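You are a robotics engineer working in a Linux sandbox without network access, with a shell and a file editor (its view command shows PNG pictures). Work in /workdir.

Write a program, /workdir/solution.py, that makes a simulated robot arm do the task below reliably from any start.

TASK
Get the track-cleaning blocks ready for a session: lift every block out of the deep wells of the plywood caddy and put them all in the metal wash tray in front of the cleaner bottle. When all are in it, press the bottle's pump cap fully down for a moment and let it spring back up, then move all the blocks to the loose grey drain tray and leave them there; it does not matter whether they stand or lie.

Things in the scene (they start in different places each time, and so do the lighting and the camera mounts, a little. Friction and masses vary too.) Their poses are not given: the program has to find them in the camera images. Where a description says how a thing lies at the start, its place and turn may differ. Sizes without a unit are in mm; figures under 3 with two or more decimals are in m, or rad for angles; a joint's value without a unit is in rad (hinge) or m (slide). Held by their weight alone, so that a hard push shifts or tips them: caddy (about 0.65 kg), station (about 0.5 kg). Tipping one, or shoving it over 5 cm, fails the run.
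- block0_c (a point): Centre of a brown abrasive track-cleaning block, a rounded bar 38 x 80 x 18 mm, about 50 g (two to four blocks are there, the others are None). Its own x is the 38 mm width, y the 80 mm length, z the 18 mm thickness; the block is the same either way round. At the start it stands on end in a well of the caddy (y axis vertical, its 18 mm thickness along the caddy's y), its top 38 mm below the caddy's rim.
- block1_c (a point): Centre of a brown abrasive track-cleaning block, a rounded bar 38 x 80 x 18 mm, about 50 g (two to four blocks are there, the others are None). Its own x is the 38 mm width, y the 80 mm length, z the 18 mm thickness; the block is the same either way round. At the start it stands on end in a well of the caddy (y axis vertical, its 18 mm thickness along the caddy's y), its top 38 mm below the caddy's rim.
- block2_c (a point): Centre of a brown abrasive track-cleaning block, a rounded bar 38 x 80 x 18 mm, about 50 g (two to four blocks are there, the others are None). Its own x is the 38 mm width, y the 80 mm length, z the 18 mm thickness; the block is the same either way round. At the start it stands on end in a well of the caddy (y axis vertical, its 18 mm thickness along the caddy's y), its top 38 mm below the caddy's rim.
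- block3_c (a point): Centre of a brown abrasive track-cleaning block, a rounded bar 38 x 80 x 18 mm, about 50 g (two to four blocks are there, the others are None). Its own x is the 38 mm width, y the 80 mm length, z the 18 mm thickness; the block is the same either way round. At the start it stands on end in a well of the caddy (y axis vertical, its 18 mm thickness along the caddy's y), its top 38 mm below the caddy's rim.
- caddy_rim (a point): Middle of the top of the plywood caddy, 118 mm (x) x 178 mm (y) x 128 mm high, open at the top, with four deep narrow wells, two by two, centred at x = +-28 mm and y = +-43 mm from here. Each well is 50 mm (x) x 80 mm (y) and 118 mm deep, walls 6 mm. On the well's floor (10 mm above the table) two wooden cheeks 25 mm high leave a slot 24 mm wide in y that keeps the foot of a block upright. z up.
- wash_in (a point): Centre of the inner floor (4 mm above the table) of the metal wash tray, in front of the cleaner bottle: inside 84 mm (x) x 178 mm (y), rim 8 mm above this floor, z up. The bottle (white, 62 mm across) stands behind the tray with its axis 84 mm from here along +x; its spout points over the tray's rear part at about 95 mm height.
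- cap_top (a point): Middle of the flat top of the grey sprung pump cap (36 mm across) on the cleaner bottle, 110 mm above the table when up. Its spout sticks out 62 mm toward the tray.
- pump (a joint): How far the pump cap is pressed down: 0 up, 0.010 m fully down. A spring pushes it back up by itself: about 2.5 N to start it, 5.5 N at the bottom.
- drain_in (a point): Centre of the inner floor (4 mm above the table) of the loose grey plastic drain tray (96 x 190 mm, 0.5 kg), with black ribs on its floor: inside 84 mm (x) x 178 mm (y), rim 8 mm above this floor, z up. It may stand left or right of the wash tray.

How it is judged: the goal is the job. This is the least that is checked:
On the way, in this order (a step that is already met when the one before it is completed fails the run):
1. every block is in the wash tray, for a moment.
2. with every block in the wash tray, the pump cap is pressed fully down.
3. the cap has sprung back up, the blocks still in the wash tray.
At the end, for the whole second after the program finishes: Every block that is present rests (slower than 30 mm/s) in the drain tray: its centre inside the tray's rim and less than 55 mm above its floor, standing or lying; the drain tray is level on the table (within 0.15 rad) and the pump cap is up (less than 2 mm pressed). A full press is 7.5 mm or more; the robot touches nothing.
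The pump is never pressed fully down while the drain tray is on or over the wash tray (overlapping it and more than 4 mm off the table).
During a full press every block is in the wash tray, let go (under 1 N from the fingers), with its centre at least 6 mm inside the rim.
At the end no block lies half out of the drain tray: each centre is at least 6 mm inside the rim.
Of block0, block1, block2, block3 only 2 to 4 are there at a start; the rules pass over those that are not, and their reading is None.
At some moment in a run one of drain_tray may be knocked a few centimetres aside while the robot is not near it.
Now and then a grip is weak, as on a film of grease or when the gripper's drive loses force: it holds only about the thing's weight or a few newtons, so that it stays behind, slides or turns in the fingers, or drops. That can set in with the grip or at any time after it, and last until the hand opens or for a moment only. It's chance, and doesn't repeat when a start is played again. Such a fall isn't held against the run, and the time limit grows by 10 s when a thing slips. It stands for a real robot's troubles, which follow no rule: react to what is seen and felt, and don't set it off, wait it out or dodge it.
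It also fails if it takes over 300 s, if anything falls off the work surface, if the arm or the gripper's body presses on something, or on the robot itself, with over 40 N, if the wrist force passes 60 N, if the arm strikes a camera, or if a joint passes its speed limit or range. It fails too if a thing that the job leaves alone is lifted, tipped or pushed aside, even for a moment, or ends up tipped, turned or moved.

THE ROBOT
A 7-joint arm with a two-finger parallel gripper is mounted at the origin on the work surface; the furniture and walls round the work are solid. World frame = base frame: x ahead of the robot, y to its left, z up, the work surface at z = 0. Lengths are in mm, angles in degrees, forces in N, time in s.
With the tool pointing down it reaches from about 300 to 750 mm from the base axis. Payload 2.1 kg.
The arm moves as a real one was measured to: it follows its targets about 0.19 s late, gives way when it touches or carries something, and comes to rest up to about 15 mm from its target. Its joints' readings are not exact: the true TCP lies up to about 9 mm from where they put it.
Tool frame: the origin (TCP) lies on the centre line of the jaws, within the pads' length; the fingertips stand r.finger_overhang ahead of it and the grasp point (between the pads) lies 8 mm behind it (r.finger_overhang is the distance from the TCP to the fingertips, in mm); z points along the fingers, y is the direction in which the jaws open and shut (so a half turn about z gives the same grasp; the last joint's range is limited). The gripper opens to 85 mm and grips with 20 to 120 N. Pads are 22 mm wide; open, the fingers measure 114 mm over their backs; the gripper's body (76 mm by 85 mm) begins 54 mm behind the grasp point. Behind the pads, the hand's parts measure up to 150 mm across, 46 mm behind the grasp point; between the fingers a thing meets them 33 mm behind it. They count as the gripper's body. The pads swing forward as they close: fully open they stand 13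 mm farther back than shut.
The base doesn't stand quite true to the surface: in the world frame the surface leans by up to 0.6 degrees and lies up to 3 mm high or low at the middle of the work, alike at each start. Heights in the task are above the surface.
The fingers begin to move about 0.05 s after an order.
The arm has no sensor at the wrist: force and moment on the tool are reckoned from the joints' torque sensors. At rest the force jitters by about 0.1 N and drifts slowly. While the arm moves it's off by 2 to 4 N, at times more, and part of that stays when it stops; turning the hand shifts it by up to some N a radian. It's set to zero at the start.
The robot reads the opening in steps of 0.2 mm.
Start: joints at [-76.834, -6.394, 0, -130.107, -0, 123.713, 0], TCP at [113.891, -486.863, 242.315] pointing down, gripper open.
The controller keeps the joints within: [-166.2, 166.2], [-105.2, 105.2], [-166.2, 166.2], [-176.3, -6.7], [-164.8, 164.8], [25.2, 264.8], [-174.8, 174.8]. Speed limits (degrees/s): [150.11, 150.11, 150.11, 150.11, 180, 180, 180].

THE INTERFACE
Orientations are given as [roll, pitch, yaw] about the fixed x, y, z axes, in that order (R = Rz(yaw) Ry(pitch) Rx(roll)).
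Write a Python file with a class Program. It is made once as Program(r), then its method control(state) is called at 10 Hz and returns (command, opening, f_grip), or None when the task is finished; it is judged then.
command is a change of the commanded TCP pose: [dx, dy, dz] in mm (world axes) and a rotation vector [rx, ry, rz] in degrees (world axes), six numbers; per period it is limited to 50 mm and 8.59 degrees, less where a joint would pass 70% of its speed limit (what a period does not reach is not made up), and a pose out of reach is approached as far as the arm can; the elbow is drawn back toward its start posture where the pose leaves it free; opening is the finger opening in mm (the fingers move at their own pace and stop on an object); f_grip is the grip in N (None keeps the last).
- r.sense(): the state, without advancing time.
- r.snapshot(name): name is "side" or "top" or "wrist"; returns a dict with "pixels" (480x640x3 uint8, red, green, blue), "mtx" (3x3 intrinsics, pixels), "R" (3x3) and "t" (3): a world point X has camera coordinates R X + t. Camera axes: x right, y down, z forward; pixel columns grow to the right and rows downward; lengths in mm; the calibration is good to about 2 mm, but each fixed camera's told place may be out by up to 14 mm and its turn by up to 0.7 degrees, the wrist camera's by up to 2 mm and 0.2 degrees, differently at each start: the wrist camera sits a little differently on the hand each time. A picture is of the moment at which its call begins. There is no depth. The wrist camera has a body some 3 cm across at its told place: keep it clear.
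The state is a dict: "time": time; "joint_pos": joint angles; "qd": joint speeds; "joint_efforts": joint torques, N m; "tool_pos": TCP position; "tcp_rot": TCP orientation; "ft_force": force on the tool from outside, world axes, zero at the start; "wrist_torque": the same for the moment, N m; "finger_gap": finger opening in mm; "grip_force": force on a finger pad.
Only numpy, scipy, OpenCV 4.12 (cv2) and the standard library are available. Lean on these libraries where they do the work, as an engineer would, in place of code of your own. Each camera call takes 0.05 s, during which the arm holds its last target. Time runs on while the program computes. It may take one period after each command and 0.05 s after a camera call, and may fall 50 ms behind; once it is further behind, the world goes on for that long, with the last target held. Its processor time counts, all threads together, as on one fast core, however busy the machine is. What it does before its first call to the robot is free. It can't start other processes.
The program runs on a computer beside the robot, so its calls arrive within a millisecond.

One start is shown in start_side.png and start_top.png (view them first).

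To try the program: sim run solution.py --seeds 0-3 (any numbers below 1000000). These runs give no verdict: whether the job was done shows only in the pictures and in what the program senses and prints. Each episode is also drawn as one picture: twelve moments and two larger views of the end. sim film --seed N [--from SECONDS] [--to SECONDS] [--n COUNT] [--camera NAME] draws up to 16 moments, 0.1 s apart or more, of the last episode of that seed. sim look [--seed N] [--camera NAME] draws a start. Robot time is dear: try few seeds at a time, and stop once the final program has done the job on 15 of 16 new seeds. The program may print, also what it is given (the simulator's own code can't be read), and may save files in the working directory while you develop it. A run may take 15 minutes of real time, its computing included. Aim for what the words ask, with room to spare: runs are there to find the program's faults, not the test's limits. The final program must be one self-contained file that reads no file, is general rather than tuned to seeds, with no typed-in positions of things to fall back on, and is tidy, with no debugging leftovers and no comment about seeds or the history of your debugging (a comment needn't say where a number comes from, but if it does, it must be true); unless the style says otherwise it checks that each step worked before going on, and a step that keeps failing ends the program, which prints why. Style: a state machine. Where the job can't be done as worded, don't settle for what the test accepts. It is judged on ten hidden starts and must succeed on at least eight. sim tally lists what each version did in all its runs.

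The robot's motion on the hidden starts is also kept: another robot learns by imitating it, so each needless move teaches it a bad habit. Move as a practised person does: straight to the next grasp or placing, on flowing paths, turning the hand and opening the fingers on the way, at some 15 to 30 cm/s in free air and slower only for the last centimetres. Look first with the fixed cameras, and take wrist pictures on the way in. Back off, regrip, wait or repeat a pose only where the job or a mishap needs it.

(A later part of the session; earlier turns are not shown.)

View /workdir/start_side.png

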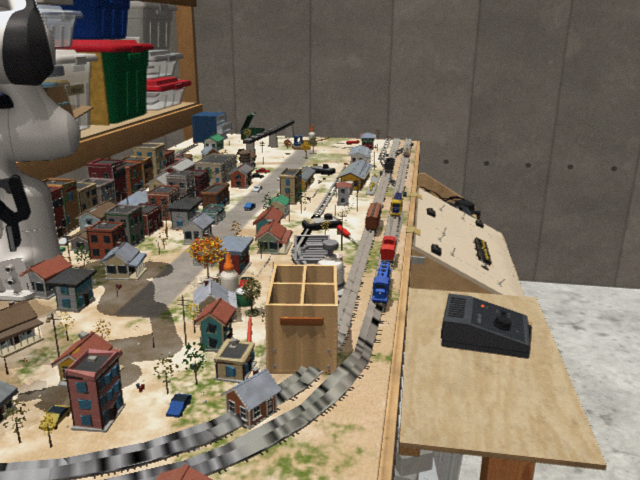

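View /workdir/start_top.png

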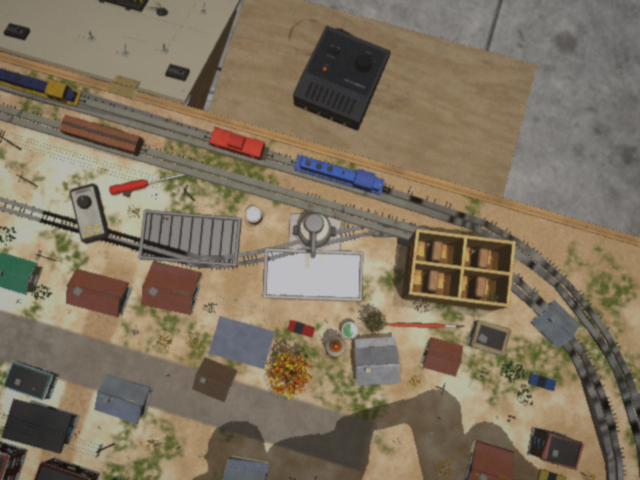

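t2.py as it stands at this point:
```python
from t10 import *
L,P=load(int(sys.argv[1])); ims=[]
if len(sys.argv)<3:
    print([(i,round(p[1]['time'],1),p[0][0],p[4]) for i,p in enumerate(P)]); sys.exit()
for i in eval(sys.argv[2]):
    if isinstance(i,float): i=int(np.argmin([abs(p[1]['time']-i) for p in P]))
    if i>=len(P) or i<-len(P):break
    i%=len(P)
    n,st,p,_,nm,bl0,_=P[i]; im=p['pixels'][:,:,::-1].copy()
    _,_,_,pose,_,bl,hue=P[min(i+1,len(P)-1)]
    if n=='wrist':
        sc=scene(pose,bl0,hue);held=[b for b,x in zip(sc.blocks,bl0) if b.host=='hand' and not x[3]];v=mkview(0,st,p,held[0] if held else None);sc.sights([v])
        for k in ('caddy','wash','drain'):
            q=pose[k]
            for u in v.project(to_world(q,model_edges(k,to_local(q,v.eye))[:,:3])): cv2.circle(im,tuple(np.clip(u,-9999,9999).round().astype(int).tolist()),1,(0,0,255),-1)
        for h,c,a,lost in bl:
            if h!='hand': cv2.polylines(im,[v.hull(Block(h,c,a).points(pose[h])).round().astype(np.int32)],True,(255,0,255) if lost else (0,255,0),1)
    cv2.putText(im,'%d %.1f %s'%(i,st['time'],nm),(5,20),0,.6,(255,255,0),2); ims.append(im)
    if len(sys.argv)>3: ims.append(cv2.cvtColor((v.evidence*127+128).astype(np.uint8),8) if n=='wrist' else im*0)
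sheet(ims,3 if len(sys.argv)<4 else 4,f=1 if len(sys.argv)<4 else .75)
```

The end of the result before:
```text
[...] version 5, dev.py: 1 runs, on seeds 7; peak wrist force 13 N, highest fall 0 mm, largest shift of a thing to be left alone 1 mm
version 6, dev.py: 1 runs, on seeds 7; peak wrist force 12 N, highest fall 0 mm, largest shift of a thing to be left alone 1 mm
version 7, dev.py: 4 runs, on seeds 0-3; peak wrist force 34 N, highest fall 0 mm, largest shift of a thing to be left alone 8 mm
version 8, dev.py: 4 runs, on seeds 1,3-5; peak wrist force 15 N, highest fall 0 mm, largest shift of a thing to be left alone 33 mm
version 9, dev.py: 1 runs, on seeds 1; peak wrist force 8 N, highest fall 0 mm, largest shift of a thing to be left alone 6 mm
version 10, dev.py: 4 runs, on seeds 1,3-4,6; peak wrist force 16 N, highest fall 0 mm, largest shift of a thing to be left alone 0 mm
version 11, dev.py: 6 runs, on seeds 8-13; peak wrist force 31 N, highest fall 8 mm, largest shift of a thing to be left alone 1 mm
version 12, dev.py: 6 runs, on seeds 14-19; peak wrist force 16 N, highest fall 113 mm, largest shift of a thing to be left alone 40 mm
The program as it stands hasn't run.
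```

```bash
cd /workdir && sed -n 295,360p solution.py; echo ......; sed -n 864,955p solution.py; echo ....; sed -n '1199,$p' solution.py
```

```bash
cd /workdir && export OMP_NUM_THREADS=1 OPENBLAS_NUM_THREADS=1; cat ld.py; python3 t2.py 23; python3 t2.py 25; sim --help 2>&1 | head -30; grep -n "record\|shift" out.txt | head -40
```

```text
        total, maps = np.zeros((h, w), np.int16), {}
        for (i, j), row in zip(np.rint(edges[:, :3] @ axes[:2].T / 2).astype(int) + pad, map(tuple, edges[:, 3:])):
            if row not in maps:
                nx, ny, _ = axes @ row[:3] * sum(row[3:])
                gx, gy = slopes[1 if row[5] else 0]
                along = cv2.addWeighted(gx, nx, gy, ny, 0, dtype=cv2.CV_16S)
                maps[row] = np.abs(along) if row[4] else along
            total += maps[row][i:i + h, j:j + w]
        i, j = np.unravel_index(total.argmax(), total.shape)
        found.append((total[i, j], xs[i + pad], ys[j + pad], centre[2], yaw))
    return np.array(max(found)[1:])


def scan(view, name, centre, half):
    """Tries every shift within half of centre, with the model's edges at their own heights; returns the best."""
    found = []
    for middle in centre + grid(span(half - 15, 30), span(half - 15, 30), [0], [0]):
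        poses = middle + grid(span(15, 3), span(15, 3), [0], [0])
        scores = edge_scores(view, model_edges(name, to_local(middle, view.eye))[::2], poses, 2.5)
        found.append((scores.max(), *poses[scores.argmax()]))
    return np.array(max(found)[1:])


def polish(view, name, pose, z_weight):
    """Robust least squares on the offsets of the picture's edges from the model's."""
    start, pose = pose.copy(), pose.copy()
    prior = np.diag([0.1, 0.1, z_weight, 2.0])
    for window in (3.5, 2.5, 1.5):
        along = span(window + 0.5, 0.25)
        edges = model_edges(name, to_local(pose, view.eye))
        p, n = to_world(pose, edges[:, :3]), edges[:, 3:6] @ rot_z(pose[3]).T
        profile = view.sample(p + n * along[:, None, None])
        strength = edge_strength(profile[4:] - profile[:-4], edges)
        lever, ray = p - pose[:3], p - view.eye
        J = np.column_stack([n[:, :2], -np.sum(n * ray, 1) / ray[:, 2], np.radians(np.cross(lever, n)[:, 2])])
        d, w = along[2:-2][strength.argmax(0)], np.clip(strength.max(0) / 0.5, 0, 1) ** 2
        change = np.zeros(4)
        for _ in range(4):
            Jw = J.T * (w / (1 + ((d - J @ change) / (0.4 * window)) ** 2))
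            change = np.linalg.solve(Jw @ J + prior, Jw @ d + prior @ (start - pose))
        pose += change
    return pose


def locate(view, name, centre, half, turn):
    return polish(view, name, sweep(view, name, centre, half, turn), 1e4)


def finger_midline(view, tips, axes):
    """How far along the jaws from the tool's axis a wrist picture puts the middle between the black fingers."""
    across, heights = np.arange(0, 60, 0.2), np.arange(24.0, 36)
    inner = []
    for side in (1, -1):
        points = grid([-13], side * across, heights).reshape(len(across), len(heights), 3)
        inner.append(across[(view.sample(points @ axes.T + tips)[..., 0] < 3.6).argmax(0)])
    offset = np.median(inner[0] - inner[1]) / 2
    return offset if abs(offset) < 2.5 else 0.0


def under(view, evidence, points):
    """The evidence within the outline of a convex body, and that outline's area in pixels."""
    hull = view.hull(points)
    x, y, w, h = cv2.boundingRect(hull)
    patch = evidence[max(y, 0):max(y + h, 0), max(x, 0):max(x + w, 0)]
    mask = np.zeros(patch.shape, np.uint8)
    if patch.size:
......
        scene.pose["hand"] = arm.pose()
        held = block.moved_to("hand", scene.pose[block.host], arm.pose())
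        jaw = held.axes[:, np.abs(held.axes[1]).argmax()]
        square = Rotation.align_vectors([0, np.sign(jaw[1]), 0], jaw)[0].as_matrix()
        self.source, self.unconfirmed = scene.centre(block), [b for b in self.unconfirmed if b is not block]
        block.host, block.axes, block.centre = "hand", square @ held.axes, held.centre * [1, 0, 1]
        return self.carry

    def carry(self):
        """Takes the block to just above a free place in the tray, looking on the way in."""
        scene, block, tray = self.scene, self.block, self.tray()
        placing = scene.placing(block, self.width, tray, self.source)
        if placing is None:
            raise Failure(f"no room for the block in the {tray} tray")
        hand, self.lift = placing
        debug("placing", hand, self.lift)
        self.place_pose = lambda: self.world(tray, hand)
        first = self.looks[tray]

        def look():
            view = self.wrist()
            self.refine(tray, view, afresh=tray == "drain" and self.looks[tray] == first)
            return self.all_there([view], tray)

        arrived = yield from self.travel(lambda: self.place_pose() + [0, 0, 7, 0], 0.0, look, (100, 60))
        if not self.holding():
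            return self.dropped()
        if arrived or self.bumped and np.linalg.norm(self.arm.pose()[:3] - self.place_pose()[:3]) < 25:
            return self.set_down
        if self.bumped:
            self.setback("the block met something on its way")
            scene.snags.append(to_world(self.arm.pose(), block.centre - [0, 0, block.half_height()]))
            yield from self.back_off()
        return self.choose

    def set_down(self):
        """Lowers the block until the tray bears it, and lets go."""
        scene, arm, block, tray = self.scene, self.arm, self.block, self.tray()
        touched = yield from self.lower(self.place_pose, self.place_pose()[2] - (-3 if self.lift else 14), TOUCH)
        arm.stop([2])
        debug("set", arm.pose() - self.place_pose(), touched)
        if not self.holding():
            return self.dropped()
        arm.opening = self.width + PLAY
        yield from self.pause(2)
        placed = block.moved_to(tray, arm.pose(), scene.pose[tray])
        block.host, block.centre, block.axes = tray, placed.centre, placed.axes
        if block.centre[2] < FLOOR_Z + block.half_height() + self.lift + 12 or block.stands():
            block.centre[2] = FLOOR_Z + block.half_height()
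        self.block = None
        if np.abs(block.axes[2]).max() < 0.97 or not (touched or self.lift):
            self.lose(block, "the block may have settled out of place")
        return self.choose

    def pump(self):
        """Checks the wash tray from above the cap, then presses the cap to its stop."""
        arm = self.arm

        def cap():
            return self.world("wash", np.array([CAP_X, 0, CAP_Z, 0]))

        def look():
            view = self.wrist()
            self.refine("wash", view)
            return self.all_there([view], "wash")

        if not (yield from self.travel(lambda: cap() + [0, 0, 7, 0], 0.0, look, (30,), clear=150)):
            if self.bumped:
                self.setback("the hand met something on its way to the cap")
                yield from self.back_off()
            return self.choose
        bottomed = yield from self.lower(cap, cap()[2] - STROKE - 10, PRESS, yielding=True)
        yield arm.command(free=(0, 0, 0))
        depth = cap()[2] - arm.pose()[2]
        debug("press", bottomed, depth, arm.pose() - cap())
        arm.stop()
        self.pumped = bottomed and abs(depth - STROKE) < 7
        if not self.pumped:
            self.setback("the cap did not go fully down")
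            yield from self.back_off()
        return self.choose

    def inspect(self):
        """Lifts the hand away and checks that every block is in the drain tray."""
        pose = self.look_pose(self.scene.pose["drain"][:3], 190)
        yield from self.travel(lambda: pose, self.arm.opening, end_speed=0)
        yield from self.pause(2)
        view = self.wrist()
        self.refine("drain", view, afresh=True)
        return None if self.all_there([view], "drain", strict=True) else self.choose

    def search(self):
....
            arm.ref[[0, 1, 3]] += 0.7 * (aim() - arm.ref)[[0, 1, 3]]
            aside = abs(to_local(aim(), arm.pose()[:3])[1]) if centred else 0.0
            arm.ref[2] -= speed * arm.period() * np.clip(2 - aside / 1.5, 0.3, 1)
            yield arm.command(free=(1, 1, 0))
        return False
```

```text
import pickle,numpy as np,cv2
np.set_printoptions(precision=1,suppress=True,linewidth=220)
def load(k):
    f=open('/workdir/d/run%03d.pkl'%k,'rb');L=[];P=[]
    while True:
        try:x=pickle.load(f)
        except Exception:break
        (L if x[0]=='log' else P).append(x[1:])
    return L,P
def sheet(ims,n,name='a.png',f=1):
    ims=[cv2.resize(i,None,fx=f,fy=f,interpolation=cv2.INTER_AREA) for i in ims]
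    ims+= [ims[0]*0]*(-len(ims)%n)
    cv2.imwrite(name,np.vstack([np.hstack(ims[i:i+n]) for i in range(0,len(ims),n)]))
[(0, 0.0, 't', 'survey'), (1, 2.3, 'w', 'reach'), (2, 2.7, 'w', 'reach'), (3, 3.2, 'w', 'reach'), (4, 3.6, 'w', 'grip'), (5, 6.6, 'w', 'carry'), (6, 7.0, 'w', 'carry'), (7, 10.1, 'w', 'reach'), (8, 10.9, 'w', 'reach'), (9, 11.2, 'w', 'grip'), (10, 15.1, 'w', 'search'), (11, 16.0, 'w', 'search'), (12, 16.3, 'w', 'reach'), (13, 17.0, 'w', 'reach'), (14, 17.4, 'w', 'grip'), (15, 19.3, 'w', 'reach'), (16, 19.7, 'w', 'reach'), (17, 19.9, 'w', 'grip'), (18, 22.9, 'w', 'search'), (19, 23.8, 'w', 'search'), (20, 24.2, 'w', 'reach'), (21, 24.9, 'w', 'reach'), (22, 26.3, 'w', 'search'), (23, 27.3, 'w', 'search'), (24, 27.7, 'w', 'reach'), (25, 28.4, 'w', 'reach'), (26, 29.8, 'w', 'search'), (27, 30.8, 'w', 'search'), (28, 31.2, 'w', 'reach'), (29, 31.9, 'w', 'reach'), (30, 33.3, 'w', 'search'), (31, 34.2, 'w', 'search'), (32, 34.6, 'w', 'reach'), (33, 35.3, 'w', 'reach'), (34, 36.7, 'w', 'search'), (35, 37.7, 'w', 'search'), (36, 38.1, 'w', 'reach'), (37, 38.8, 'w', 'reach'), (38, 38.8, 't', 'reach')]
[(0, 0.0, 't', 'survey'), (1, 2.0, 'w', 'reach'), (2, 2.4, 'w', 'reach'), (3, 2.9, 'w', 'reach'), (4, 3.3, 'w', 'grip'), (5, 6.2, 'w', 'carry'), (6, 6.6, 'w', 'carry'), (7, 9.5, 'w', 'reach'), (8, 10.2, 'w', 'reach'), (9, 10.5, 'w', 'grip'), (10, 13.5, 'w', 'carry'), (11, 13.8, 'w', 'carry'), (12, 16.4, 'w', 'pump'), (13, 18.7, 'w', 'reach'), (14, 19.3, 'w', 'reach'), (15, 20.2, 't', 'grip'), (16, 23.4, 'w', 'search'), (17, 24.3, 'w', 'search'), (18, 24.7, 'w', 'reach'), (19, 26.3, 'w', 'reach'), (20, 27.3, 't', 'grip'), (21, 29.2, 't', 'grip'), (22, 32.5, 'w', 'search'), (23, 33.4, 'w', 'search'), (24, 33.6, 't', 'search'), (25, 34.6, 'w', 'search'), (26, 35.5, 'w', 'search'), (27, 35.7, 't', 'search'), (28, 36.7, 'w', 'search'), (29, 37.7, 'w', 'search'), (30, 39.0, 'w', 'search'), (31, 40.0, 'w', 'search'), (32, 40.2, 't', 'search'), (33, 41.7, 'w', 'search'),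 (34, 42.7, 'w', 'search'), (35, 45.3, 'w', 'search'), (36, 46.3, 'w', 'search'), (37, 46.3, 't', 'search'), (38, 48.9, 'w', 'search'), (39, 49.8, 'w', 'search'), (40, 50.0, 't', 'search')]
usage: sim [-h] {run,look,film,tally} ...

positional arguments:
  {run,look,film,tally}

options:
  -h, --help            show this help message and exit
4:    record 23
174:    record 26
329:    record 25
497:    record 24
665:    record 27
843:    record 28
```

```bash
cd /workdir && grep -v "^    " out.txt; export OMP_NUM_THREADS=1 OPENBLAS_NUM_THREADS=1; python3 t2.py 25 "[15,16,17,19,22,23,25,26,40]"; sed -n 329,497p out.txt | grep -v "refine\|state" | tail -90
```

View /workdir/a.png

```text
seed 14: ran (40.15 s, 1.0 s of it while the program computed)
  peaks (forces smoothed over 0.04 s; joint_speed as a share of its limit): {'wrist_N': 14.79, 'joint_speed': 0.31}
  printed:
seed 15: ran (56.43 s, 0.18 s of it while the program computed)
  peaks (forces smoothed over 0.04 s; joint_speed as a share of its limit): {'wrist_N': 15.83, 'joint_speed': 0.51}
  printed:
seed 16: ran (51.35 s, 0.9 s of it while the program computed)
  peaks (forces smoothed over 0.04 s; joint_speed as a share of its limit): {'wrist_N': 14.73, 'joint_speed': 0.41}
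  printed:
seed 17: ran (56.66 s, 0.26 s of it while the program computed)
  peaks (forces smoothed over 0.04 s; joint_speed as a share of its limit): {'wrist_N': 13.1, 'joint_speed': 0.32}
  printed:
seed 18: ran (62.83 s, 0.07 s of it while the program computed)
  peaks (forces smoothed over 0.04 s; joint_speed as a share of its limit): {'wrist_N': 13.78, 'joint_speed': 0.43}
  printed:
seed 19: ran (62.38 s, 0.28 s of it while the program computed)
  peaks (forces smoothed over 0.04 s; joint_speed as a share of its limit): {'wrist_N': 12.03, 'joint_speed': 0.49}
  printed:
seed 14 drawn, picture: /workdir/pics/film_39_14.png
seed 15 drawn, picture: /workdir/pics/film_39_15.png
seed 16 drawn, picture: /workdir/pics/film_39_16.png
seed 17 drawn, picture: /workdir/pics/film_39_17.png
seed 18 drawn, picture: /workdir/pics/film_39_18.png
seed 19 drawn, picture: /workdir/pics/film_39_19.png
6 run
      20.6 grip [-0.32  0.07 -0.54 -0.06] 16.56
      20.6 placing [-0.32 26.   66.46  0.  ] 0.00
    INJECT carry 2 at 21.8
    22.2 s: the block slipped out of the fingers
      24.4 check caddy [-28. -43.  50.] [-4. -4.  0.] 0.00 0.00 0.00
      24.4 check caddy [-28.  43.  50.] [-4. -4.  0.] 0.00 0.00 0.00
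      24.4 check caddy [ 28. -43.  50.] [-4. -4.  0.] 0.00 0.00 0.00
      24.4 check caddy [28. 43. 50.] [-4. -4.  0.] 0.00 0.00 0.00
      24.5 found 2.42 [579.52 155.83  21.42] [1. 0. 0.] 2486.65 1.04 0.74 0.00
      24.5 found 2.42 [579.26 154.3   21.42] [1. 0. 0.] 2482.99 1.04 0.74 0.00
      24.5 found 2.42 [578.49 150.98  21.42] [1. 0. 0.] 2413.09 1.04 0.74 0.00
      24.5 found 2.42 [578.97 152.49  45.86] [ 0.38  0.92 -0.03] 2312.01 1.04 0.76 0.02
      24.5 found 2.42 [579.02 154.26  45.87] [ 0.43  0.9  -0.04] 2339.97 1.04 0.75 0.01
      24.5 adopted table [579.02 154.26  45.44] [ 0.43  0.9  -0.04]
      24.7 check table [579.02 154.26  45.44] [0. 0. 0.] 1.04 0.72 0.00
      26.4 check table [579.02 154.26  45.44] [-4. -4.  0.] 1.03 0.70 0.00
      27.3 top drain [-0.58  0.89 -0.    0.05] 0.25 0.24
      27.7 grip [ 0.11 -0.94 -4.87  0.05] 0.00
    27.7 s: the fingers missed the block
      29.3 top drain [-0.5   0.85 -0.    0.13] 0.24 0.24
      29.7 grip [ 1.43 -0.41 -1.33 -0.14] 0.00
    29.7 s: the fingers missed the block
      33.5 check caddy [-28. -43.  50.] [-4. -4.  0.] 0.00 0.00 0.00
      33.5 check caddy [-28.  43.  50.] [-4. -4.  0.] 0.00 0.00 0.00
      33.5 check caddy [ 28. -43.  50.] [-4. -4.  0.] 0.00 0.00 0.00
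      33.5 check caddy [28. 43. 50.] [-4. -4.  0.] 0.00 0.00 0.00
      33.6 found 2.42 [576.4  145.67  44.25] [-0.1   0.99  0.07] 1181.37 1.03 0.69 0.05
      33.6 found 2.42 [573.06 142.12  44.06] [-0.1   0.99  0.02] 990.60 1.03 0.66 0.03
      33.6 found 2.42 [573.28 144.81  44.07] [-0.1   0.99  0.03] 1028.12 1.02 0.66 0.05
      33.6 found 2.42 [574.58 145.69  44.18] [-0.1   0.99  0.05] 1187.74 1.03 0.69 0.05
      33.6 found 2.42 [580.08 156.41  22.26] [ 1.    0.01 -0.08] 973.56 1.04 0.62 0.00
      33.7 spots
      35.6 check caddy [-28. -43.  50.] [-4. -4.  0.] 0.00 0.00 0.00
      35.6 check caddy [-28.  43.  50.] [-4. -4.  0.] 0.00 0.00 0.00
      35.6 check caddy [ 28. -43.  50.] [-4. -4.  0.] 0.00 0.00 0.00
      35.6 check caddy [28. 43. 50.] [-4. -4.  0.] 0.00 0.00 0.00
      35.7 found 2.42 [578.88 158.77  21.89] [ 1.   -0.    0.05] 3839.59 1.04 0.81 0.00
      35.7 found 2.42 [578.9  159.3   21.89] [ 1.   -0.    0.05] 3833.45 1.04 0.81 0.00
      35.7 found 2.42 [578.85 159.24  21.89] [ 1.   -0.    0.05] 3836.46 1.04 0.81 0.00
      35.7 found 2.42 [578.48 159.52  22.11] [ 1.   -0.01  0.08] 3828.66 1.04 0.81 0.00
      35.7 found 22.42 [580.53 159.55  41.94] [ 1.   -0.01  0.05] 3313.46 1.04 0.75 0.00
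      35.7 spots [574.64 134.3   20.  ] [576.7  172.91  20.  ]
      37.7 check caddy [-28. -43.  50.] [-4. -4.  0.] 0.00 0.00 0.00
      37.7 check caddy [-28.  43.  50.] [-4. -4.  0.] 0.00 0.00 0.00
      37.7 check caddy [ 28. -43.  50.] [-4. -4.  0.] 0.00 0.00 0.00
      37.7 check caddy [28. 43. 50.] [-4. -4.  0.] 0.00 0.00 0.00
      37.9 found 2.42 [576.17 145.67  44.19] [-0.1   0.99  0.08] 1394.78 1.05 0.71 0.05
      37.9 found 2.42 [576.39 144.54  44.24] [-0.09  0.99  0.1 ] 1392.27 1.04 0.71 0.05
      37.9 found 2.42 [575.88 144.62  44.29] [-0.1   0.99  0.1 ] 1401.22 1.04 0.71 0.05
      37.9 found 2.42 [575.93 145.03  44.21] [-0.1   0.99  0.08] 1402.41 1.04 0.71 0.05
      37.9 found 2.42 [579.57 153.49  22.37] [ 1.    0.01 -0.08] 1156.40 1.05 0.64 0.00
      40.0 check wash [ -6.75 -15.33  44.  ] [0. 0. 0.] 1.04 0.92 0.00
      40.0 check caddy [-28. -43.  50.] [-4. -4.  0.] 0.00 0.00 0.00
      40.0 check caddy [-28.  43.  50.] [-4. -4.  0.] 0.00 0.00 0.00
      40.0 check caddy [ 28. -43.  50.] [-4. -4.  0.] 0.00 0.00 0.00
      40.0 check caddy [28. 43. 50.] [-4. -4.  0.] 0.00 0.00 0.00
      40.2 found 2.42 [580.62 157.47  21.42] [1. 0. 0.] 2892.79 0.77 0.82 0.00
      40.2 found 2.42 [580.21 156.92  21.42] [1. 0. 0.] 2887.18 0.77 0.82 0.00
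      40.2 found 2.42 [580.14 156.73  21.42] [1. 0. 0.] 2883.67 0.77 0.82 0.00
      40.2 found 2.42 [578.38 143.91  45.12] [-0.21  0.98  0.03] 2712.10 0.71 0.81 0.00
      40.2 found 2.42 [578.34 144.13  44.89] [-0.18  0.98  0.02] 2709.73 0.71 0.82 0.00
      40.2 spots [574.64 134.3   20.  ] [576.71 178.7   20.  ]
      42.7 check caddy [-28. -43.  50.] [-4. -4.  0.] 0.00 0.00 0.00
      42.7 check caddy [-28.  43.  50.] [-4. -4.  0.] 0.00 0.00 0.00
      42.7 check caddy [ 28. -43.  50.] [-4. -4.  0.] 0.00 0.00 0.00
      42.7 check caddy [28. 43. 50.] [-4. -4.  0.] 0.00 0.00 0.00
      42.8 found 2.42 [575.74 145.76  43.81] [-0.07  1.    0.07] 1370.01 1.05 0.71 0.04
      42.8 found 2.42 [574.17 144.75  44.11] [-0.1   0.99  0.05] 1342.68 1.03 0.70 0.04
      42.8 found 2.42 [574.97 145.52  44.22] [-0.1   0.99  0.07] 1397.53 1.03 0.71 0.05
      42.8 found 2.42 [575.64 144.93  44.21] [-0.1   0.99  0.07] 1393.39 1.04 0.71 0.05
      42.8 found 2.42 [578.95 151.59  24.38] [ 0.99  0.07 -0.1 ] 1017.90 1.04 0.62 0.00
      46.3 check caddy [-28. -43.  50.] [2. 3. 0.] 1.03 0.00 0.00
      46.3 check caddy [-28.  43.  50.] [ 4. -4.  0.] 1.04 0.00 0.00
      46.3 check caddy [ 28. -43.  50.] [-4.  2.  0.] 0.77 0.00 0.00
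      46.3 check caddy [28. 43. 50.] [-4. -3.  0.] 0.78 0.00 0.00
      46.4 spots [574.64 134.3   20.  ] [576.71 178.7   20.  ]
      49.9 check caddy [-28. -43.  50.] [-4. -4.  0.] 0.00 0.00 0.00
      49.9 check caddy [-28.  43.  50.] [-4. -4.  0.] 0.00 0.00 0.00
      49.9 check caddy [ 28. -43.  50.] [-4. -4.  0.] 0.00 0.00 0.00
      49.9 check caddy [28. 43. 50.] [-4. -4.  0.] 0.00 0.00 0.00
      50.0 found 2.42 [579.98 156.69  22.41] [ 1.   -0.01 -0.09] 1408.03 1.04 0.66 0.00
      50.0 found 2.42 [578.96 152.5   22.41] [ 1.   -0.01 -0.08] 1393.18 1.04 0.66 0.00
      50.0 found 2.42 [578.9  152.14  22.34] [ 1.    0.01 -0.08] 1391.72 1.04 0.66 0.00
      50.0 found 2.42 [579.89 153.53  24.38] [ 0.99  0.07 -0.1 ] 1366.34 1.04 0.66 0.00
      50.0 found 2.42 [576.   145.81  44.81] [-0.15  0.99  0.07] 1577.63 1.04 0.72 0.04
    Stopped: a block is nowhere to be seen
seed 17: ran (56.66 s, 0.26 s of it while the program computed)
  peaks (forces smoothed over 0.04 s; joint_speed as a share of its limit): {'wrist_N': 13.1, 'joint_speed': 0.32}
  printed:
    record 24
```

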